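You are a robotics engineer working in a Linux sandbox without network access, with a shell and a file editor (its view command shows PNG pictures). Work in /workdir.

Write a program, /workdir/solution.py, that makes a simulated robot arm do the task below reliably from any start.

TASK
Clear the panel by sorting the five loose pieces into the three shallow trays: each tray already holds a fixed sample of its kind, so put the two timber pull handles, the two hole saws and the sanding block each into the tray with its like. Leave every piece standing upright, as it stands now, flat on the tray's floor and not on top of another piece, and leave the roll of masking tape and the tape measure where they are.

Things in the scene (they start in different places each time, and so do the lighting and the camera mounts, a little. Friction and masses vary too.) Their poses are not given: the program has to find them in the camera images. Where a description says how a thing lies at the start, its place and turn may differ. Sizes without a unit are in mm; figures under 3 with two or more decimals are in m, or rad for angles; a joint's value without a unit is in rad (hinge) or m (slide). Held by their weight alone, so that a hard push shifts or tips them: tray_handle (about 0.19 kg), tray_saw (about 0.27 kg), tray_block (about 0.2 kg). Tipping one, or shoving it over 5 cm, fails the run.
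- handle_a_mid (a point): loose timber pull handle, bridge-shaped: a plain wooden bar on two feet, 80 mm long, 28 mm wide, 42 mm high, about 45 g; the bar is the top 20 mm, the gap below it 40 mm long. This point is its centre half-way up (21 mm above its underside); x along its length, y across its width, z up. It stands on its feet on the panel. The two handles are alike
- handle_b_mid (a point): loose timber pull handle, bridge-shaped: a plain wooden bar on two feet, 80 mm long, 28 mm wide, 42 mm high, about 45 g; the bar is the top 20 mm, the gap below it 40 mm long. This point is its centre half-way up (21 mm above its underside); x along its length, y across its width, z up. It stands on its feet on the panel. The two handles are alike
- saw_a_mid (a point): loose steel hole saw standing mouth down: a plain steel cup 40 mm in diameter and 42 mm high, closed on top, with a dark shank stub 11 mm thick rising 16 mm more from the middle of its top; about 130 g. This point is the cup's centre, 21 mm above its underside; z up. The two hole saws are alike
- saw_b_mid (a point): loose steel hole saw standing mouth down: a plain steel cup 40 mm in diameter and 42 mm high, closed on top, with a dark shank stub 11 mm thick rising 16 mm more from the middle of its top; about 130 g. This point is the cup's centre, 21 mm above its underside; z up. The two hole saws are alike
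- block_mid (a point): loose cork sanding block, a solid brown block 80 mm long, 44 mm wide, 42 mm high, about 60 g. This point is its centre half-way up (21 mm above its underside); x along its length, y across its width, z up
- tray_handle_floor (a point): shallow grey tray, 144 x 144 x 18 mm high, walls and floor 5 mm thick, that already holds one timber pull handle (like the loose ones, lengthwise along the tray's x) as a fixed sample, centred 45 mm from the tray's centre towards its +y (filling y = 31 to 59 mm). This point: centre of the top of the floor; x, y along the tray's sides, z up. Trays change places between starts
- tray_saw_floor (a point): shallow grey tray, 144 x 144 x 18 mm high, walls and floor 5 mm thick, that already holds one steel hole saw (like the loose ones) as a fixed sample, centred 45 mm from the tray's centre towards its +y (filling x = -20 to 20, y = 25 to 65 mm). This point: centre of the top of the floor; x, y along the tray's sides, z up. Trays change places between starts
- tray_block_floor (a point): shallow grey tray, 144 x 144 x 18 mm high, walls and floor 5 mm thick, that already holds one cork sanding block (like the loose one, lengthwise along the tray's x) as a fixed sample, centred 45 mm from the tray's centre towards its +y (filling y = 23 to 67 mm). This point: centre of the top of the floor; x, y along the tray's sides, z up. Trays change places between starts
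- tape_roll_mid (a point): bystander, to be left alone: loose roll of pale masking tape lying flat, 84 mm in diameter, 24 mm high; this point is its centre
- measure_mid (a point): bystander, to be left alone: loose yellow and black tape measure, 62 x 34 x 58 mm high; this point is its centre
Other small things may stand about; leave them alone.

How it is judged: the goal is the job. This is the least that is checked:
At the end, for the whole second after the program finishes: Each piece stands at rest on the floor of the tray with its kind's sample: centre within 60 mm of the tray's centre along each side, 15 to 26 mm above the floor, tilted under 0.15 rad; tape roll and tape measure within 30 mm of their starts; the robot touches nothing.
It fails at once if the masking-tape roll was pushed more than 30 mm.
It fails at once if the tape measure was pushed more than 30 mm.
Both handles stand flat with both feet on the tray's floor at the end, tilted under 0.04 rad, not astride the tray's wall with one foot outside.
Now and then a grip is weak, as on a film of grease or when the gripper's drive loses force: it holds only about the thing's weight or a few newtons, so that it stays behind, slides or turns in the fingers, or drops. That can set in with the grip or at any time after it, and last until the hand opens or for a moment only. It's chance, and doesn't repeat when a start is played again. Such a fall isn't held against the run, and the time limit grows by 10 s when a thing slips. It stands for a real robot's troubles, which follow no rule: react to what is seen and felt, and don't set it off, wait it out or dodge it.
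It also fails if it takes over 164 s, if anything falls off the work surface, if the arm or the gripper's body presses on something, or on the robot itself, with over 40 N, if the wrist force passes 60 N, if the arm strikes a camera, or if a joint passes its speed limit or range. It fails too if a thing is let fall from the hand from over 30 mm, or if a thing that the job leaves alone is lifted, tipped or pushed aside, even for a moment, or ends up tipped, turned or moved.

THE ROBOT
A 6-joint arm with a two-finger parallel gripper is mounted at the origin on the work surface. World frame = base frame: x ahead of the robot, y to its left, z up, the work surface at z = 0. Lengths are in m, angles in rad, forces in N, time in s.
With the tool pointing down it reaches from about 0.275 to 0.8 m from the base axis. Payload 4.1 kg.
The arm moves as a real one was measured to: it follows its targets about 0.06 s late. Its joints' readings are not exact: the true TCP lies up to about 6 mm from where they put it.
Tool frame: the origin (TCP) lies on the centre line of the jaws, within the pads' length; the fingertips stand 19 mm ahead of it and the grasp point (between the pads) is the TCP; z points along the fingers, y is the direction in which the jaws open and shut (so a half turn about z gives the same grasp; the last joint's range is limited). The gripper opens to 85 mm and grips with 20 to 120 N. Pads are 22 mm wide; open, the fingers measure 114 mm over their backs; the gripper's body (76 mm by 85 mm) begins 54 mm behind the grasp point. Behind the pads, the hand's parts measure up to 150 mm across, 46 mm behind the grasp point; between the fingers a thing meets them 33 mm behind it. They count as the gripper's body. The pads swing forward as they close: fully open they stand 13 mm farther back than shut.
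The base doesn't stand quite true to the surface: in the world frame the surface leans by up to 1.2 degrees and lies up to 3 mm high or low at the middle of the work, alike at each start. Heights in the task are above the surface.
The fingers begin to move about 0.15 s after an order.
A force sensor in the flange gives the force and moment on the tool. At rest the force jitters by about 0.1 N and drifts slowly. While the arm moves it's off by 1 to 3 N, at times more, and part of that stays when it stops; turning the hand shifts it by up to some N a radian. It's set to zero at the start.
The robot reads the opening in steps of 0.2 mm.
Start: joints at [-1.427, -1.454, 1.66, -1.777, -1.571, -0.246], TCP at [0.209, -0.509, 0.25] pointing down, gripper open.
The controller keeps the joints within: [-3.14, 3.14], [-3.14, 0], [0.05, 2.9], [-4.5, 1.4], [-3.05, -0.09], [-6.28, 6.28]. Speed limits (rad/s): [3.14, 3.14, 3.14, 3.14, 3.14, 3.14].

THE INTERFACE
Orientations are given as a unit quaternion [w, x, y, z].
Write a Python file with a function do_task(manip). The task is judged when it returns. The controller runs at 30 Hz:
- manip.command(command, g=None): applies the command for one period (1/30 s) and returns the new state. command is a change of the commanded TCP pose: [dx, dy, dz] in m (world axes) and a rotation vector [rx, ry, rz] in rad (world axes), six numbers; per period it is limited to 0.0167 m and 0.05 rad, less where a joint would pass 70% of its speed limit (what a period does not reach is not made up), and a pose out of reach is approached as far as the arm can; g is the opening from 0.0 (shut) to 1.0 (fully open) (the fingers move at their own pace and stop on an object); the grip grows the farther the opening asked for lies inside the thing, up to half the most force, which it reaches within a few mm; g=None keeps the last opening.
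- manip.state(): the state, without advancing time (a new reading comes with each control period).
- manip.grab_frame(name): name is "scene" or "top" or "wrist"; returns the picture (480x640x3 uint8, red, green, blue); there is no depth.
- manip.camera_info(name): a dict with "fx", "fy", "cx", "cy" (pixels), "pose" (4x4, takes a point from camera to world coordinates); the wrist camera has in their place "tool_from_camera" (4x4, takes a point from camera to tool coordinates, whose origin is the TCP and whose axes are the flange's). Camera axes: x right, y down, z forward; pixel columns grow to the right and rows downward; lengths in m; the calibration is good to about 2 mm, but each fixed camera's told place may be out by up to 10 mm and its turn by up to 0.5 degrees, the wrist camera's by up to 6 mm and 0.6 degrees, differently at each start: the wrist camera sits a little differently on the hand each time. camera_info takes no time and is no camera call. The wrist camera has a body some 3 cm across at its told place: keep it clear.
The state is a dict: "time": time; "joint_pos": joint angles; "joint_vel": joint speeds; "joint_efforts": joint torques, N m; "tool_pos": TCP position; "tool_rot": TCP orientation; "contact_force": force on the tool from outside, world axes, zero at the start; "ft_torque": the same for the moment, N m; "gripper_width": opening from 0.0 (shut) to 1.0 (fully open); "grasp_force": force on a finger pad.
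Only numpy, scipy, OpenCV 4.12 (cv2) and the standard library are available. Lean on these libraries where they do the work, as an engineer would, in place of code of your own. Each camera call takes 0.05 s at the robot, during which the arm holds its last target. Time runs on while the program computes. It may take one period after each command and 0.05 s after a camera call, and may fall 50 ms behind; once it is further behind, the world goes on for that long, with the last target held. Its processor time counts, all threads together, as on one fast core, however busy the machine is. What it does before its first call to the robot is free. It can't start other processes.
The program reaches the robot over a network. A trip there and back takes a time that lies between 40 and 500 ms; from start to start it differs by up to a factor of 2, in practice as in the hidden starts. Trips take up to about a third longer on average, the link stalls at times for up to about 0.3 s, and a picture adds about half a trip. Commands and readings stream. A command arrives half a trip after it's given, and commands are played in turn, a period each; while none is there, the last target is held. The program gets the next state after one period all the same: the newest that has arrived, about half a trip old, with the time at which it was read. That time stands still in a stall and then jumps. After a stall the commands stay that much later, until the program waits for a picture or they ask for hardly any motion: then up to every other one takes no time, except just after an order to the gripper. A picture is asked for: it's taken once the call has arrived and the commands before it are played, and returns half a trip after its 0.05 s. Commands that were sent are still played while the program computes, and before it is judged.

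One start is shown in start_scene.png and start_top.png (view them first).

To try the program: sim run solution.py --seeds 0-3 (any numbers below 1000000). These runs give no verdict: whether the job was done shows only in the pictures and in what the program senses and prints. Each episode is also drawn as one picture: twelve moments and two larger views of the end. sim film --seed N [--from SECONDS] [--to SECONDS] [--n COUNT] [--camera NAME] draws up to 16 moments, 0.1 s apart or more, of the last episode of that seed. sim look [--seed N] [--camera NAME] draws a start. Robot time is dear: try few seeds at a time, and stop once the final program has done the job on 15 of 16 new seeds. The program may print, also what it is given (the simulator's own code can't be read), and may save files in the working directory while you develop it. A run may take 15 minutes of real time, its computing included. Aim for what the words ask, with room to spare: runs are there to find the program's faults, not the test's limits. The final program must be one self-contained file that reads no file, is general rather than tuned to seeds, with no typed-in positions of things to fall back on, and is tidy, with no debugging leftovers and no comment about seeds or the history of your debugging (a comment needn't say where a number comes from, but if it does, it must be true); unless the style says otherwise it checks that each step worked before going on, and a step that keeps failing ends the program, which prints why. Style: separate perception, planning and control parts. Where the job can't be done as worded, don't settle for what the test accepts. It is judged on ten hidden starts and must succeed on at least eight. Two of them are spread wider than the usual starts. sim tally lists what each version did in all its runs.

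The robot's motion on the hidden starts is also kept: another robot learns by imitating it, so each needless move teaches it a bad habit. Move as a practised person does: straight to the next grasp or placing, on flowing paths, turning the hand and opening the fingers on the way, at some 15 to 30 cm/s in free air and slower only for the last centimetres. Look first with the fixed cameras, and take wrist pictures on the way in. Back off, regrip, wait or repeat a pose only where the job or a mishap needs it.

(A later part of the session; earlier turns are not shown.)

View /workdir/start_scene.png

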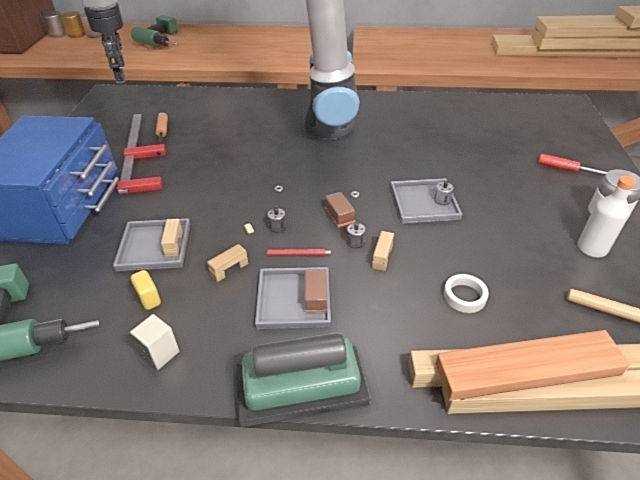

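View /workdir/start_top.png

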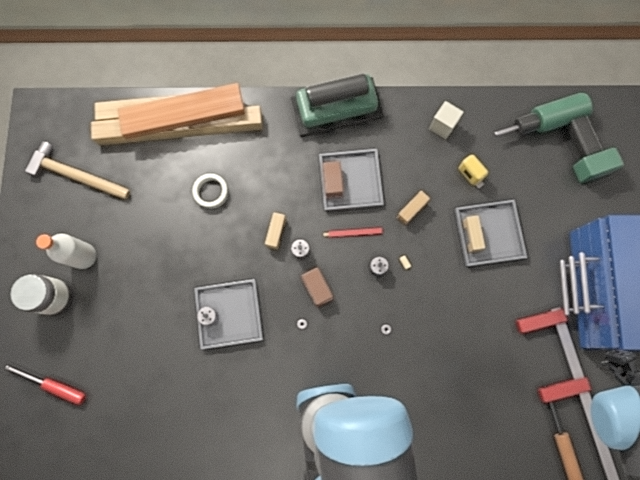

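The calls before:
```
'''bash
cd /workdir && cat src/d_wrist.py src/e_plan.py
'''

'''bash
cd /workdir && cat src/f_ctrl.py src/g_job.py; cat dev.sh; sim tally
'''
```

```text

# How much grey-level edges count beside colour edges: highlights on rounded edges mislead.
SHADING = {"handle": 0.45, "block": 0.25, "saw": 1.0}
# The ways a piece can rest on the surface, and the range of yaws in degrees that look different.
RESTS = {
    "handle": [(pose_of([0, 0, 0.021]), 180), (pose_of([0, 0, 0.014]) @ turned([np.pi / 2, 0, 0]), 360),
               (pose_of([0, 0, 0.021]) @ turned([np.pi, 0, 0]), 180)],
    "block": [(pose_of([0, 0, 0.021]), 180)],
    "saw": [(pose_of([0, 0, 0.021]), 10), (pose_of([0, 0, 0.020]) @ turned([np.pi / 2, 0, 0]), 360)],
}


def open_pads():
    """The sharp edges of the two pads, fully open, in the tool frame."""
    edges, boxes = [], []
    for side in (1, -1):
        inner, outer = 42.5 * side, 49 * side
        edges += [((11, outer, -31), (11, outer, 2.5)), ((11, inner, 2.5), (11, outer, 2.5)),
                  ((11, inner, -31), (11, outer, -31)), ((9, inner, 6), (-9, inner, 6)),
                  ((-11, inner, 4), (-11, inner, -14))]
        boxes.append([(-11, min(inner, outer), -31), (11, max(inner, outer), 2.5)])
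    return Shape(edges, boxes, spacing=1.2)


def fingers(opening):
    """What the fingers hide, in the hand frame."""
    gap, tip = 500 * opening, -1000 * tip_ahead(opening)
    boxes = [[(-10, gap + 1, tip + 1), (10, gap + 10, tip + 44)], [(-12, gap - 2, tip + 44), (12, gap + 50, tip + 70)]]
    mirrored = [[(x0, -y1, z0), (x1, -y0, z1)] for (x0, y0, z0), (x1, y1, z1) in boxes]
    return Solid(boxes + mirrored)


class WristCamera:
    """Measures things close up, in the robot's frame."""

    def __init__(self, info, image):
        """Correct the camera's told place from where a picture shows the open pads."""
        self.info = info
        view, pads = View(image, info, info["tool_from_camera"], 1.0), open_pads()
        shifts = np.array(list(itertools.product(np.arange(-7, 8) / 1000, repeat=3)))
        error = view.search(pads, [np.eye(4)], shifts[np.linalg.norm(shifts, axis=1) < 0.0085])
        error = view.refine(pads, error, (0.004, 0.004, 0.004, 0.006, 0.006, 0.006), (4, 3, 2, 2))
        if view.score(pads, error) < 0.5:
            print("the pads are unclear in the wrist picture: using the camera's told place")
            error = np.eye(4)
        self.mount = TOOL_IN_HAND @ np.linalg.inv(error) @ info["tool_from_camera"]

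    def view(self, image, hand, opening, shading=1.0):
        view = View(image, self.info, hand @ self.mount, 1.2, shading)
        view.occluders.append((fingers(opening), hand))
        return view


def locate(view, shape, guess, radius, height_doubt, freedom=SLIDE_AND_LIFT):
    """The pose of a thing near the guess, and the score of the match."""
    yaws = [-0.06, -0.03, 0, 0.03, 0.06]
    rough = view.refine(shape, view.search(shape, spun(guess, yaws), shift_grid(radius, 0.002)), SLIDE, (4, 3))
    ray = (view.eye - rough[:3, 3]) / (view.eye[2] - rough[2, 3])
    fits = []
    for lift in (-0.010, -0.005, 0, 0.005, 0.010):
        pose = view.search(shape, [pose_of(lift * ray) @ rough], shift_grid(0.008, 0.001))
        pose = view.refine(shape, pose, freedom, (3, 2))
        fits.append((pose, view.score(shape, pose)))
    return max(fits, key=lambda fit: fit[1] - 0.01 * ((fit[0] - guess)[2, 3] / height_doubt) ** 2)


def between_jaws(pose):
    """A piece's pose in the hand once the jaws have centred and squared it."""
    return pose_of(pose[:3, 3] * [1, 0, 1]) @ turned([0, np.arctan2(pose[0, 2], pose[2, 2]), 0])


def locate_held(view, shape, gripped):
    """The pose in the hand of a piece that may have slid or turned since it was gripped.

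    The view is counted from the hand's frame.
    """
    steady = view.search(shape, [gripped], np.outer(np.arange(-0.003, 0.0031, 0.0005), [1, 0, 0]))
    steady = view.refine(shape, steady, (0.002, 0.0005, 0.0005, 0, 0.005, 0.005), (4, 3, 2))
    slides = np.array(list(itertools.product(np.arange(-0.008, 0.0081, 0.001), [0], np.arange(-0.022, 0.007, 0.002))))
    moved = view.search(shape, [gripped @ turned([0, pitch, 0]) for pitch in np.arange(-0.56, 0.57, 0.08)], slides)
    moved = view.refine(shape, moved, (0.002, 0.0005, 0.002, 0, 0.04, 0.005), (4, 3, 2))
    DBG('held', view, [(shape, steady), (shape, moved)], view.score(shape, steady), view.score(shape, moved), (steady-gripped)[:3,3]*1000, (moved-gripped)[:3,3]*1000, tilt_of(moved))
    if view.score(shape, moved) > view.score(shape, steady) + 0.05 + min(0.6 * tilt_of(moved @ np.linalg.inv(gripped)), 0.17):
        return between_jaws(moved)
    return between_jaws(steady)


def sandpaper_down(view, pose):
    """The block looks much the same on its side, but for a brighter, redder strip along one edge."""
    lanes = np.r_[-0.021:-0.010:0.002, 0.011:0.022:0.002]
    tone = np.array([[1, 0, 0], [1, 0, -1]]).T
    gain = np.array([view.colour(pose, [y]) @ tone for y in lanes]) / np.maximum(view.colour(pose) @ tone, 1)
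    strip = (gain > [1.12, 1.35]).all(1)
    return pose @ turned([np.sign(lanes[strip][0]) * np.pi / 2, 0, 0]) if strip.any() else pose


def find_fallen(view, kind, places):
    """The likeliest pose of a piece that may lie any way up at one of the places, and its score."""
    shape, vague = SHAPES[kind], copy.copy(view)
    vague.direction = cv2.GaussianBlur(view.direction, (0, 0), 2.5)
    centre = places.mean(0)

    def settle(pose, freedom):
        pose = view.search(shape, spun(pose, [-0.08, 0, 0.08]), shift_grid(0.009, 0.0015))
        pose = view.refine(shape, pose, freedom, (6, 4, 3, 2))
        count = len(view.outline(shape, pose)[0])
        return pose, view.score(shape, pose) * min(count / 60, 1), count

    fits = []
    for rest, yaw_range in RESTS[kind]:
        for first in range(0, yaw_range, 90):
            yaws = np.radians(np.arange(first, min(first + 90, yaw_range), 10))
            rough = vague.search(shape, spun(pose_of(centre + [0, 0, TRAY_FLOOR / 2]) @ rest, yaws), places - centre)
            fits.append(settle(rough, SLIDE))
    fits.sort(key=lambda fit: 0.05 * tilt_of(fit[0]) / np.pi - fit[1])
    leans = [turned(size * np.array(axis)) for size in (-0.35, -0.18, 0.18, 0.35) for axis in ((1, 0, 0), (0, 1, 0))]
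    leaning = max((settle(pose_of([0, 0, 0.006]) @ pose @ lean, TUMBLE) for pose, _, _ in fits[:2] for lean in leans),
                  key=lambda fit: fit[1])
    # A lean has to explain more of the picture, not merely hide the faint edges.
    flat = fits[0]
    pose, score, _ = leaning if leaning[1] > flat[1] + 0.07 and leaning[1] * leaning[2] > flat[1] * flat[2] else flat
    return (sandpaper_down(view, pose) if kind == "block" else pose), score


class Registration:
    """The slowly varying offset from the fixed cameras' map to the robot's frame."""

    def __init__(self):
        self.normal = np.diag(1 / np.array([0.015, 0.015, 0.015]) ** 2)
        self.sums = np.zeros((3, 3))

    @staticmethod
    def terms(pose):
        return np.array([1, pose[0, 3] - np.mean(REACH), pose[1, 3]])

    def add(self, mapped, measured):
        terms = self.terms(mapped) / 0.002
        self.normal += np.outer(terms, terms)
        self.sums += np.outer(terms, (measured - mapped)[:3, 3] / 0.002)

    def offset(self, pose):
        return self.terms(pose) @ np.linalg.solve(self.normal, self.sums)

    def doubt(self, pose):
        """The likely error of a mapped place."""
        return np.sqrt(self.terms(pose) @ np.linalg.solve(self.normal, self.terms(pose)) + 0.002 ** 2)

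    def to_robot(self, pose):
        return pose_of(self.offset(pose)) @ pose

    def to_map(self, pose):
        return pose_of(-self.offset(pose)) @ pose


# ======================================================================================
# Planning (in the fixed cameras' map; costs are in seconds)
# ======================================================================================

GRIP_HEIGHT = 0.017          # TCP above a piece's centre: the fingertips stay above the trays' rims
RELEASE_GAP = 0.006          # between each pad and the piece after letting go
GREATEST_LEAN = 1.15         # of the hand when it stands a piece up
TURN_COST = 0.5              # per rad of the hand
SLOTS = {                    # (x, y, yaw) in the tray, and a cost for the tighter ones
    "handle": [(side * 0.030, -0.018, np.pi / 2, 0.0) for side in (-1, 1)],
    "saw": [(side * 0.035, -0.019, 0.0, 0.0) for side in (-1, 1)],
    "block": [(0.0, -0.029, 0.0, 0.0), (0.0, -0.022, np.pi / 2, 4.0)]
    + [(side * 0.017, -0.026, 0.0, 0.6) for side in (-1, 1)]
    + [(side * 0.013, -0.026, side * 0.25, 1.0) for side in (-1, 1)],
}
# The outline from above, with a margin, of the knuckles, the gripper's body and the wrist camera.
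HAND_OUTLINE = np.array([(x, y, 0) for x in (-0.022, 0, 0.022) for y in (-0.08, 0.08)]
                        + [(x, y, 0) for x in (-0.042, 0.042) for y in (-0.045, 0.045)]
                        + [(0.097, y, 0) for y in (0.002, -0.038)])


@dataclass
class Grasp:
    hand: np.ndarray         # the hand's pose in the map
    width: float             # of the piece between the pads
    opening: float
    cost: float = 0.0


@dataclass
class Placing:
    slot: np.ndarray         # the piece's pose in the tray's frame
    hand: np.ndarray         # the hand's pose in the map
    cost: float


def finger_points(opening):
    across = opening / 2 + np.array([0, 0.007, 0.0145])
    return np.array(list(itertools.product([-0.011, 0, 0.011], np.r_[across, -across], [0])))


def room_from(thing, points):
    """Distance from points to a piece, seen from above; negative inside it."""
    local = apply(np.linalg.inv(pose_of(thing.pose[:3, 3], yaw_of(thing.pose))), points)[..., :2]
    if thing.kind == "saw":
        return np.linalg.norm(local, axis=-1) - WIDTH["saw"] / 2
    return box_distance(local, (LENGTH / 2, WIDTH[thing.kind] / 2))


def box_distance(local, half_size):
    beyond = np.abs(local) - half_size
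    return np.linalg.norm(np.maximum(beyond, 0), axis=-1) + np.minimum(beyond.max(-1), 0)


def crowding(room):
    """The cost of passing this close to something."""
    return 0.3 * (np.maximum(0.015 - room, 0) / 0.005) ** 2


def turn_to(hand, yaw):
    """The shorter turn from the hand's present yaw that does not wind the wrist up."""
    bearing = np.arctan2(hand[1, 3], hand[0, 3])
    turn = wrap(yaw_of(hand) - yaw)
    return turn if abs(yaw + turn - bearing) < 1.6 * np.pi else turn - np.sign(turn) * 2 * np.pi


def toppled(piece):
    """Is the piece tilted so that upright jaws would not square it?"""
    return tilt_of(piece.pose) > 0.5 or (piece.kind != "saw" and abs(piece.pose[2, 1]) > 0.2)


def stands_inside(kind, pose):
    """Does a piece with this pose in a tray's frame stand on the floor, clear of the walls?"""
    if kind == "saw":
        extent = np.abs(pose[:2, 3]) + WIDTH[kind] / 2
    else:
        extent = np.abs(pose[:2, 3]) + np.abs(pose[:2, :2]) @ [LENGTH / 2, WIDTH[kind] / 2]
    return extent.max() < TRAY_INNER_HALF + 0.001 and tilt_of(pose) < 0.1 and abs(pose[2, 3] - HALF_HEIGHT) < 0.009


class Planner:
    def __init__(self, trays, loose, clutter):
        self.trays, self.loose, self.clutter = trays, loose, clutter
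        self.placed, self.bumps = [], []
        self.samples = [Thing(kind, tray.pose @ SAMPLE_IN_TRAY) for kind, tray in trays.items()]

    def others(self, piece):
        return [other for other in self.samples + self.placed + self.loose if other is not piece]

    def room_beside(self, piece, points):
        """Distance from points to anything that stands on the panel, other than the piece and the trays."""
        return np.min([self.clutter.room(points)] + [room_from(other, points) for other in self.others(piece)], axis=0)

    def put_away(self, piece, pose):
        piece.pose = pose
        self.loose.remove(piece)
        self.placed.append(piece)

    def stands_well(self, piece):
        """Is the piece properly in its tray, leaving room for another that is still to come?"""
        in_frame = np.linalg.inv(self.trays[piece.kind].pose) @ piece.pose
        if not stands_inside(piece.kind, in_frame):
            return False
        return sum(other.kind == piece.kind for other in self.loose) == 1 or bool(self.free_slots(piece.kind, [piece]))

    def free_slots(self, kind, inside):
        """The slots of a tray that are clear of the things inside it."""
        half = ((WIDTH[kind] if kind == "saw" else LENGTH) / 2, WIDTH[kind] / 2)
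        footprint = np.array(list(itertools.product(np.linspace(-1, 1, 7), [-1, 0, 1], [0]))) * [*half, 0]
        return [(x, y, yaw, cost) for x, y, yaw, cost in SLOTS[kind]
                if all(room_from(other, apply(self.trays[kind].pose @ pose_of([x, y, 0], yaw), footprint)).min()
                       > (0.024 if kind == "handle" else 0.010) for other in inside if other not in self.samples)]

    def body_cost(self, hand):
        """The cost of the hand's upper parts coming near bulky things, or where they bumped before."""
        repeats = sum(distance(hand, bump) < 0.025 and abs(wrap(yaw_of(hand) - yaw_of(bump), np.pi)) < 0.6
                      for bump in self.bumps)
        return 2 * crowding(self.clutter.room(apply(hand, HAND_OUTLINE), "bulky").min()) + 10 * repeats

    def grasps(self, piece):
        """Candidate grasps, costed against all that stays, and their costs against each loose piece."""
        width, upright = WIDTH[piece.kind], pose_of(piece.pose[:3, 3], yaw_of(piece.pose))
        if piece.kind == "saw":
            ways = [(0.0, yaw) for yaw in np.radians(np.arange(0, 360, 15))]
        else:
            ways = list(itertools.product([0, -0.008, 0.008, -0.016, 0.016], [0, np.pi]))
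        options = [Grasp(upright @ pose_of([shift, 0, GRIP_HEIGHT], yaw), width, width + 2 * gap, 50 * abs(shift) + cost)
                   for shift, yaw in ways for gap, cost in ((0.010, 0.0), (0.006, 0.6))]
        tips = np.array([apply(option.hand, finger_points(option.opening)) for option in options])
        to_clutter = self.clutter.room(tips).min(1)
        to_trays = np.min([np.abs(box_distance(apply(np.linalg.inv(tray.pose), tips)[..., :2], TRAY_HALF - 0.0025))
                           for tray in self.trays.values()], axis=(0, 2))
        costs = 2 * crowding(to_clutter) + 0.2 * crowding(to_trays) + [self.body_cost(option.hand) for option in options]
        costs += sum(crowding(room_from(other, tips).min(1)) for other in self.samples + self.placed)
        for option, cost, room in zip(options, costs, np.minimum(to_clutter, to_trays)):
            option.cost += cost + 10 * abs(option.hand[:3, 1] @ piece.pose[:3, 2])
            if room < 0.008:
                option.hand[2, 3] += 0.005
        return options, {other: crowding(room_from(other, tips).min(1)) for other in self.loose if other is not piece}

    def next_grasp(self, position, yaw):
        """The first piece of the cheapest order for those left, and its grasp."""
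        grasps = {piece: self.grasps(piece) for piece in self.loose}

        def costs(piece, others):
            options, against = grasps[piece]
            return sum((against[other] for other in others), np.array([option.cost for option in options]))

        def order_cost(order):
            stops = [position] + [self.trays[piece.kind].pose[:2, 3] for piece in order]
            return sum(np.linalg.norm(piece.pose[:2, 3] - stop) / TRAVEL_SPEED + costs(piece, order[i + 1:]).min()
                       for i, (piece, stop) in enumerate(zip(order, stops)))

        piece, *others = min(itertools.permutations(self.loose), key=lambda order: (not order[0].fallen, order_cost(order)))
        options = grasps[piece][0]
        turns = np.array([abs(turn_to(option.hand, yaw)) for option in options])
        return piece, options[np.argmin(costs(piece, others) + TURN_COST * turns)]

    def placing(self, piece, held, position, yaw):
        """The best free place in the piece's tray, given the piece's pose in the hand."""
        tray, opening = self.trays[piece.kind], WIDTH[piece.kind] + 2 * RELEASE_GAP
        inside = [other for other in self.others(piece) if in_tray(other.pose, tray.pose)]
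        spins = np.radians(np.arange(0, 360, 15 if piece.kind == "saw" else 180))
        options = []
        for (x, y, slot_yaw, cost), spin in itertools.product(self.free_slots(piece.kind, inside), spins):
            slot = pose_of([x, y, HALF_HEIGHT], slot_yaw + spin)
            hand = tray.pose @ slot @ np.linalg.inv(held)
            tips = apply(hand, finger_points(opening))
            cost += sum(crowding(room_from(other, tips).min()) for other in inside)
            cost += 2 * crowding(self.clutter.room(tips).min())
            cost += self.body_cost(hand) + 0.1 * crowding(self.clutter.room(apply(hand, HAND_OUTLINE)).min())
            cost += TURN_COST * abs(turn_to(hand, yaw)) + np.linalg.norm(hand[:2, 3] - position) / TRAVEL_SPEED
            options.append(Placing(slot, hand, cost))
        if not options:
            raise TaskError(f"no free place is left in the {piece.kind} tray")
        return min(options, key=lambda option: option.cost)

    def leaning_grasp(self, piece):
        """A grasp on a toppled piece from which leaning the hand the other way stands it up."""
        tilt, up = tilt_of(piece.pose), piece.pose[:3, 2]
        if tilt > GREATEST_LEAN + 0.75:
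            raise TaskError(f"the {piece.kind} lies upside down")
        yaw, width = np.arctan2(up[1], up[0]), WIDTH[piece.kind]
        if piece.kind != "saw":
            axis = np.abs(piece.pose[2, :2]).argmin()
            yaw += wrap(np.arctan2(piece.pose[1, axis], piece.pose[0, axis]) + np.pi / 2 - yaw, np.pi)
            width = (LENGTH, width)[axis]
        pitch = max(0.27 * tilt, tilt - GREATEST_LEAN)
        hand = pose_of(piece.pose[:3, 3] + 0.010 * up + [0, 0, 0.007], yaw) @ turned([0, pitch, 0])
        grasp = Grasp(hand, width, min(width + 0.016, FULL_OPENING))
        tips = apply(hand, finger_points(grasp.opening))
        if self.room_beside(piece, tips).min() < -0.002:
            raise TaskError(f"there is no room to take hold of the toppled {piece.kind}")
        return grasp

    def bare_spot(self, piece, held):
        """Where to stand a toppled piece up: the leaning hand's pose there, and the piece's."""
        lean = turned([0, -np.arctan2(held[0, 2], held[2, 2]), 0])
        stood = lean @ held
        under_piece = np.array(list(itertools.product(np.arange(-0.08, 0.041, 0.02), np.arange(-0.06, 0.061, 0.02), [0])))
        under_hand = np.array(list(itertools.product(np.arange(-0.18, -0.05, 0.03), np.arange(-0.08, 0.081, 0.04), [0])))
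        # The hand leans sideways or outwards: leaning towards the base would swing the wrist down.
        spots = [pose_of([reach * np.cos(bearing), reach * np.sin(bearing), HALF_HEIGHT - stood[2, 3]], bearing + turn)
                 for reach in np.arange(0.33, 0.67, 0.025) for bearing in np.arange(-0.9, 0.91, 0.06)
                 for turn in (-2.5, -2.1, -1.7, 1.7, 2.1, 2.5) if reach - 0.24 * np.cos(turn) < REACH[1] - 0.07]
        low, high = (np.array([apply(spot, points) for spot in spots]) for points in (under_piece, under_hand))
        wrists = np.array([apply(spot, np.array([-0.23, 0, 0])) for spot in spots])
        room = np.min([self.clutter.room(low, "any").min(1), self.room_beside(piece, np.hstack([low, high])).min(1),
                       self.clutter.room(wrists, "bulky") - 0.12], axis=0)
        costs = 3 * crowding(room - 0.005) + [distance(spot, piece.pose) / TRAVEL_SPEED for spot in spots]
        if room[costs.argmin()] < 0.005:
            raise TaskError(f"there is no bare spot on which to stand the {piece.kind} up")
        hand = spots[costs.argmin()] @ lean
        return hand, pose_of((hand @ held)[:3, 3], yaw_of(hand @ held))
```

```text

# ======================================================================================
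# Control
# ======================================================================================

PERIOD = 1 / 30
ACCELERATION, TURN_SPEED, TURN_ACCELERATION = 1.2, 1.15, 5.0
SAFE_HEIGHT = 0.14
LOOK_HEIGHT = 0.072          # above a grasp or a placing; a held piece then clears everything
ARCH = 0.018                 # extra height on the way between two such points
CREEP_SPEED, CREEP_GAP, CREEP_BEYOND = 0.015, 0.004, 0.007
CREEP_LEAD = 0.002           # the target's greatest lead on the reading: caps the force at any delay
WARY_WAY, WARY_SPEED = 0.026, 0.02
TOUCH_FORCE, BUMP_FORCE, FIRM_GRIP = 3.0, 15.0, 12.0
SQUEEZE = 0.010              # the opening asked for lies this far inside the piece


class Leg:
    """A smooth change of (x, y, z, yaw, pitch).  Legs that overlap in time blend into one path."""

    def __init__(self, change, start=0.0, least=0.0, speed=TRAVEL_SPEED):
        self.change, self.start = np.array(change, float), start
        self.duration, self.ramp = max(least, PERIOD), np.pi * speed / (2 * ACCELERATION)
        for size, top, acceleration in ((np.linalg.norm(self.change[:3]), speed, ACCELERATION),
                                        (np.linalg.norm(self.change[3:]), TURN_SPEED, TURN_ACCELERATION)):
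            cruising = size / top + self.ramp if size > top * self.ramp else 0.0
            self.duration = max(self.duration, cruising, min(np.sqrt(2 * np.pi * size / acceleration), 2 * self.ramp))
        self.ramp = self.duration / 2 if least else min(self.ramp, self.duration / 2)

    @property
    def end(self):
        return self.start + self.duration

    def at(self, time):
        def covered(t):
            speeding = np.clip(t, 0, self.ramp)
            return (speeding - self.ramp / np.pi * np.sin(np.pi * speeding / self.ramp)) / 2 + max(t - self.ramp, 0)

        cruise = self.duration - self.ramp
        return self.change * (covered(time - self.start) - covered(time - self.start - cruise)) / cruise


def vertical(rise):
    return [0, 0, rise, 0, 0]


class Arm:
    """Streams targets for the hand: the tool's frame with z up when the fingers point down."""

    def __init__(self, manip):
        self.manip, self.state = manip, manip.state()
        self.target = np.r_[self.hand[:3, 3], yaw_of(self.hand), 0.0]
        self.pace, self.order = np.zeros(5), None

    @property
    def hand(self):
        tool = pose_of(self.state["tool_pos"])
        tool[:3, :3] = Rotation.from_quat(self.state["tool_rot"], scalar_first=True).as_matrix()
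        return tool @ TOOL_IN_HAND

    @property
    def opening(self):
        return self.state["gripper_width"] * FULL_OPENING

    @property
    def force(self):
        return np.array(self.state["contact_force"])

    def coordinates(self, hand):
        pitch = np.arctan2(-hand[2, 0], hand[2, 2])
        level = hand @ turned([0, -pitch, 0])
        return np.r_[hand[:3, 3], self.target[3] + turn_to(level, self.target[3]), pitch]

    def set_opening(self, opening):
        self.order = float(np.clip(opening / FULL_OPENING, 0, 1))

    def holds(self, width):
        return self.opening > width - 0.005

    def step(self, target):
        before, after = (Rotation.from_euler("ZY", q[3:]) for q in (self.target, target))
        command = np.r_[target[:3] - self.target[:3], (after * before.inv()).as_rotvec()]
        self.state = self.manip.command(command, self.order)
        self.pace, self.target = target - self.target, np.array(target)

    def follow(self, legs, stop=None):
        """Play the legs; returns False if stop(time) ended them early."""
        origin = self.target.copy()
        for tick in range(1, int(np.ceil(max(leg.end for leg in legs) / PERIOD)) + 1):
            self.step(origin + sum(leg.at(tick * PERIOD) for leg in legs))
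            if stop and stop(tick * PERIOD):
                return False
        return True

    def brake(self):
        pace = self.pace
        for share in np.linspace(1, 0, 7)[1:]:
            self.step(self.target + share * pace)

    def wait(self, done, limit):
        for _ in range(round(limit / PERIOD)):
            if done():
                return True
            self.step(self.target)
        return done()

    def back_off(self):
        """Draw the target back up to where the hand is, easing the force on what it met."""
        height = self.hand[2, 3]
        while self.target[2] < height - 1e-6:
            self.step(self.target + vertical(min(height - self.target[2], 0.015)))

    def at_rest(self):
        """Has the arm stopped?  If so, allow for any motion that the controller cut short."""
        if np.abs(self.state["joint_vel"]).max() > 0.03:
            return False
        reached = self.coordinates(self.hand)
        if (np.abs(reached - self.target) > [0.002, 0.002, 0.002, 0.01, 0.01]).any():
            self.target = reached
        return True

    def picture(self, name):
        """A picture with the arm at rest."""
        for _ in range(3):
            image, self.state = self.manip.grab_frame(name), self.manip.state()
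            if self.at_rest():
                break
        return image

    def travel(self, hand, opening=None, carrying=None):
        """Rise clear, cross over in a low arch, turning on the way, and end at the given pose.

        The fingers go to the opening once clear.  Returns False on losing a carried piece of that width.
        """
        change = self.coordinates(hand) - self.target
        lift = max(change[2] + min(ARCH, 0.15 * np.linalg.norm(change[:2])), 0)
        rise = Leg(vertical(lift))
        across = Leg(change * [1, 1, 0, 1, 1], start=0.4 * rise.duration if lift > 0.03 else 0.0)
        sink = Leg(vertical(change[2] - lift), least=min(0.55 * across.duration, 1.0))
        sink.start = max(across.end - sink.duration, 0.8 * rise.end)

        def watch(time):
            if opening and time >= across.start:
                self.set_opening(opening)
            return carrying and not self.holds(carrying)

        return self.follow([rise, across, sink], watch)

    def descent(self, hand):
        """Legs down to the pose, lining up with it in the upper half of the way."""
        change = self.coordinates(hand) - self.target
        align = Leg(change * [1, 1, 0, 1, 1], least=0.35)
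        sink = Leg(vertical(change[2]), least=0.75)
        sink.start = max(align.duration - 0.5 * sink.duration, 0)
        return [align, sink]

    def reach_round(self, hand, width, wary):
        """Go down round a piece, closing on arrival; returns False on bumping into something."""
        legs, free = self.descent(pose_of([0, 0, WARY_WAY * wary]) @ hand), self.force
        if wary:
            legs.append(Leg(vertical(-WARY_WAY), start=legs[-1].end - 0.1, speed=WARY_SPEED))

        def watch(time):
            if time > legs[-1].end - 0.15:
                self.set_opening(width - SQUEEZE)
            return np.linalg.norm(self.force - free) > BUMP_FORCE

        if self.follow(legs, watch):
            return True
        self.back_off()
        return False

    def grip(self, width):
        """Close on a piece; returns whether it is held firmly."""
        self.set_opening(width - SQUEEZE)
        firm = self.wait(lambda: self.state["grasp_force"] > FIRM_GRIP or not self.holds(width), 0.9)
        return firm and abs(self.opening - width) < 0.004

    def set_down(self, hand, width):
        """Lower a held piece until it touches; returns False if something stopped it well above the pose."""
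        floor, free = hand[2, 3], self.force
        legs, origin = self.descent(pose_of([0, 0, CREEP_GAP]) @ hand), self.target.copy()
        for tick in range(1, round((legs[-1].end + 3.0) / PERIOD)):
            target = origin + sum(leg.at(tick * PERIOD) for leg in legs)
            if tick * PERIOD > legs[-1].end - 0.2:
                creep = max(self.target[2] - CREEP_SPEED * PERIOD, self.hand[2, 3] - CREEP_LEAD)
                target[2] = min(target[2], creep, self.target[2])
            self.step(target)
            gap, push = self.hand[2, 3] - floor, self.force - free
            # At speed the arm's own jolts pass for a light touch, so only a real bump counts there.
            if np.linalg.norm(push) > BUMP_FORCE or (gap < CREEP_GAP + 0.0015 and push[2] > TOUCH_FORCE):
                self.back_off()
                break
            # A weak grip lets the piece slide back before the touch can be felt.
            beyond = CREEP_BEYOND if self.state["grasp_force"] > 2 * FIRM_GRIP else CREEP_BEYOND / 3
            if gap < -beyond or not self.holds(width):
                break
        self.gap = gap
        return gap < 0.009

    def release(self, opening):
        self.set_opening(opening)
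        if not self.wait(lambda: self.opening > opening - 0.004, 2.0):
            raise TaskError("the fingers do not open")


# ======================================================================================
# The job
# ======================================================================================

FAINT_MATCH, GOOD_MATCH, SURE_MATCH = 0.4, 0.5, 0.63
TRIES = 4


class Mishap(Exception):
    """A step went wrong, and the piece has to be looked for near a place."""

    def __init__(self, what, place):
        super().__init__(what)
        self.place = np.array(place[:2])


class Job:
    def __init__(self, manip):
        self.arm = Arm(manip)
        self.infos = {name: manip.camera_info(name) for name in ("top", "scene", "wrist")}
        cameras = self.fixed_cameras()
        self.wrist = WristCamera(self.infos["wrist"], self.arm.picture("wrist"))
        trays, loose = survey(cameras)
        known = [(SHAPES[piece.kind], piece.pose) for piece in loose]
        for kind, tray in trays.items():
            known += [(TRAY, tray.pose), (SHAPES[kind], tray.pose @ SAMPLE_IN_TRAY)]
        self.planner = Planner(trays, loose, Clutter(cameras.top, known))
        self.frames = Registration()

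    def fixed_cameras(self):
        return FixedCameras({name: self.arm.picture(name) for name in ("top", "scene")}, self.infos)

    def view(self, image, shading=1.0):
        return self.wrist.view(image, self.arm.hand, self.arm.opening, shading)

    def others_like(self, piece):
        """The poses, in the robot's frame, of the other pieces of this kind."""
        return [self.frames.to_robot(other.pose) for other in self.planner.others(piece) if other.kind == piece.kind]

    def run(self):
        planner, failures = self.planner, Counter()
        while planner.loose:
            piece = max(planner.loose, key=toppled)
            try:
                if toppled(piece):
                    self.stand_up(piece)
                else:
                    piece, grasp = planner.next_grasp(self.arm.target[:2], self.arm.target[3])
                    self.place(piece, between_jaws(self.pick(piece, grasp)))
            except Mishap as mishap:
                print(f"{piece.kind}: {mishap}")
                self.recover(piece, mishap.place)
                failures[piece] += 1
                if failures[piece] >= TRIES and piece in planner.loose:
                    raise TaskError(f"the {piece.kind} went wrong {TRIES} times") from mishap

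    def withdraw(self):
        self.arm.follow([Leg(vertical(max(SAFE_HEIGHT - self.arm.target[2], 0)))])

    def pick(self, piece, grasp):
        """Take hold of the piece; returns its pose in the hand."""
        arm, shape = self.arm, SHAPES[piece.kind]
        arm.travel(self.above(grasp.hand), opening=grasp.opening)
        view, guess = self.view(arm.picture("wrist"), SHADING[piece.kind]), self.frames.to_robot(piece.pose)
        freedom = TUMBLE if piece.fallen else SLIDE_AND_LIFT
        seen, score = locate(view, shape, guess, 0.03, self.frames.doubt(guess), freedom)
        DBG('pick', view, [(shape, seen)], piece.kind, score, (seen-guess)[:3,3]*1000, seen[:3,3]*1000, grasp.cost)
        if score < (FAINT_MATCH if piece.fallen else GOOD_MATCH):
            raise Mishap("not seen where it was expected", guess[:3, 3])
        if piece.fallen and distance(seen, guess) > 0.012:
            raise Mishap("has moved again", seen[:3, 3])
        if not piece.fallen:
            self.frames.add(piece.pose, seen)
        askew = tilt_of(seen) > 0.1 or grasp.cost > 3
        round_from_above = piece.kind == "saw" and not toppled(piece)
        twist = 0.0 if round_from_above else yaw_of(seen @ np.linalg.inv(guess))
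        hand = pose_of(seen[:3, 3], twist) @ pose_of(-piece.pose[:3, 3]) @ grasp.hand
        if not arm.reach_round(hand, grasp.width, wary=askew):
            arm.release(grasp.opening)
            self.planner.bumps.append(grasp.hand)
            raise Mishap("the hand bumped into something", seen[:3, 3])
        for _ in range(2):
            if arm.grip(grasp.width):
                return np.linalg.inv(hand) @ seen
            print(f"{piece.kind}: the grip is not firm")
            arm.release(grasp.opening)
        raise Mishap("could not be gripped", seen[:3, 3])

    def above(self, hand):
        return pose_of([0, 0, LOOK_HEIGHT]) @ self.frames.to_robot(hand)

    def carry(self, hand, width):
        if not self.arm.travel(self.above(hand), carrying=width):
            lost_at = self.arm.hand[:3, 3]
            self.arm.brake()
            raise Mishap("slipped out of the hand", lost_at)

    def lower(self, hand, width):
        """Set the held piece down; returns False if the way was blocked."""
        down = self.arm.set_down(hand, width)
        if not self.arm.holds(width):
            self.arm.brake()
            raise Mishap("slipped out on the way down", self.arm.target)
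        return down

    def place(self, piece, held):
        """Carry the piece to its tray, stand it on the floor and check it."""
        arm, shape, width = self.arm, SHAPES[piece.kind], WIDTH[piece.kind]
        tray = self.planner.trays[piece.kind]
        for _ in range(TRIES):
            placing = self.planner.placing(piece, held, arm.target[:2], arm.target[3])
            self.carry(placing.hand, width)
            image = arm.picture("wrist")
            if not arm.holds(width):
                raise Mishap("slipped out over the tray", arm.target)
            held = locate_held(self.view(image, SHADING[piece.kind]).in_frame(arm.hand), shape, held)
            view, guess = self.view(image), self.frames.to_robot(tray.pose)
            view.occluders += [(shape, pose) for pose in [arm.hand @ held] + self.others_like(piece)]
            floor, score = locate(view, TRAY, guess, 0.03, self.frames.doubt(guess))
            DBG('place', view, [(TRAY, floor)], piece.kind, score, (floor-guess)[:3,3]*1000, floor[:3,3]*1000, placing.cost)
            if score < GOOD_MATCH:
                raise TaskError(f"the {piece.kind} tray is not where it was")
            self.frames.add(tray.pose, floor)
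            if self.lower(floor @ placing.slot @ np.linalg.inv(held), width):
                break
            print(f"{piece.kind}: bumped into something above the tray")
            self.planner.bumps.append(placing.hand)
        else:
            raise TaskError(f"the way down into the {piece.kind} tray is blocked")
        arm.release(width + 2 * RELEASE_GAP)
        view = self.view(arm.picture("wrist"), SHADING[piece.kind])
        seen, score = locate(view, shape, floor @ placing.slot, 0.008, 0.002)
        DBG('after', view, [(shape, seen)], arm.gap*1000, score, (np.linalg.inv(floor) @ seen - placing.slot)[:3,3]*1000)
        if score < FAINT_MATCH or not stands_inside(piece.kind, np.linalg.inv(floor) @ seen):
            raise Mishap("may not stand flat in the tray", seen[:3, 3])
        self.planner.put_away(piece, tray.pose @ np.linalg.inv(floor) @ seen)

    def stand_up(self, piece):
        """Put a toppled piece back on its feet on a bare part of the panel."""
        grasp = self.planner.leaning_grasp(piece)
        hand, stood = self.planner.bare_spot(piece, self.pick(piece, grasp))
        self.carry(hand, grasp.width)
        self.arm.wait(self.arm.at_rest, 1.0)
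        if not self.lower(self.frames.to_robot(hand), grasp.width):
            raise TaskError(f"the {piece.kind} cannot be stood up: something is in the way")
        self.arm.release(grasp.opening)
        self.withdraw()
        piece.pose = stood

    def recover(self, piece, place):
        """Find the piece again after a mishap; it is done with if it happens to stand well."""
        piece.pose, piece.fallen = self.frames.to_map(self.search(piece, place)), True
        if self.planner.stands_well(piece):
            self.planner.put_away(piece, piece.pose)

    def search(self, piece, place):
        """Look for the piece from close by, then from higher up; returns its pose in the robot's frame."""
        arm = self.arm
        offset = self.frames.offset(pose_of([*place, 0]))
        around = np.r_[place, offset[2]]
        best, best_score = None, FAINT_MATCH
        for height, radius in ((0.12, 0.06), (0.24, 0.16)):
            arm.travel(pose_of(around + [0, 0, height], arm.target[3]), opening=max(arm.opening, 0.065))
            view = self.view(arm.picture("wrist"), SHADING[piece.kind])
            view.discount([(TRAY, self.frames.to_robot(tray.pose)) for tray in self.planner.trays.values()]
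                          + [(SHAPES[other.kind], self.frames.to_robot(other.pose)) for other in self.planner.others(piece)])
            places = around + shift_grid(radius, 0.004)
            places = places[self.planner.room_beside(piece, places - offset) > 0.006]
            pose, score = find_fallen(view, piece.kind, places) if len(places) else (None, 0.0)
            DBG('search', view, [(SHAPES[piece.kind], pose)], score, pose[:3,3]*1000, tilt_of(pose))
            if score > best_score:
                best, best_score = pose, score
            if score > SURE_MATCH:
                break
        if best is None:
            raise TaskError(f"the {piece.kind} cannot be found")
        return best


def do_task(manip):
    job = None
    try:
        job = Job(manip)
        job.run()
    except TaskError as error:
        print(f"stopped: {error}")
    if job:
        job.withdraw()
cd /workdir; cat src/[a-y]_*.py $2 src/z_dev.py > dev.py; sim run dev.py --seeds $1 > last.txt; cat last.txt
awk '/^seed [0-9]+:/{s=$2; sub(":","",s)} /REC/{print "mv " $2 " data/run" s ".pkl"}' last.txt | sh
versions 1-3: 81 runs
version 4, p2.py: 2 runs, on seeds 2-3; peak wrist force 4 N, highest fall 0 mm, largest shift of a thing to be left alone 0 mm
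version 5, dev.py: 7 runs, on seeds 1-7; peak wrist force 60 N, highest fall 2 mm, largest shift of a thing to be left alone 0 mm
version 6, p2.py: 1 runs, on seeds 1; peak wrist force 49 N, highest fall 0 mm, largest shift of a thing to be left alone 0 mm
version 7, dev.py: 6 runs, on seeds 4-9; peak wrist force 30 N, highest fall 0 mm, largest shift of a thing to be left alone 0 mm
version 8, dev.py: 8 runs, on seeds 10-11,15,17,32,44,54-55; peak wrist force 30 N, highest fall 12 mm, largest shift of a thing to be left alone 0 mm
version 9, dev.py: 1 runs, on seeds 6; peak wrist force 9 N, highest fall 0 mm, largest shift of a thing to be left alone 0 mm
version 10, dev.py: 1 runs, on seeds 6; peak wrist force 15 N, highest fall 0 mm, largest shift of a thing to be left alone 0 mm
version 11, dev.py: 1 runs, on seeds 13; peak wrist force 9 N, highest fall 2 mm, largest shift of a thing to be left alone 0 mm
version 12, dev.py: 1 runs, on seeds 13; peak wrist force 59 N, highest fall 15 mm, largest shift of a thing to be left alone 0 mm
version 13, dev.py: 1 runs, on seeds 13; peak wrist force 13 N, highest fall 16 mm, largest shift of a thing to be left alone 0 mm
version 14, dev.py: 1 runs, on seeds 13; peak wrist force 12 N, highest fall 4 mm, largest shift of a thing to be left alone 0 mm
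version 15, dev.py: 1 runs, on seeds 13; peak wrist force 22 N, highest fall 4 mm, largest shift of a thing to be left alone 0 mm
The program as it stands hasn't run.
```

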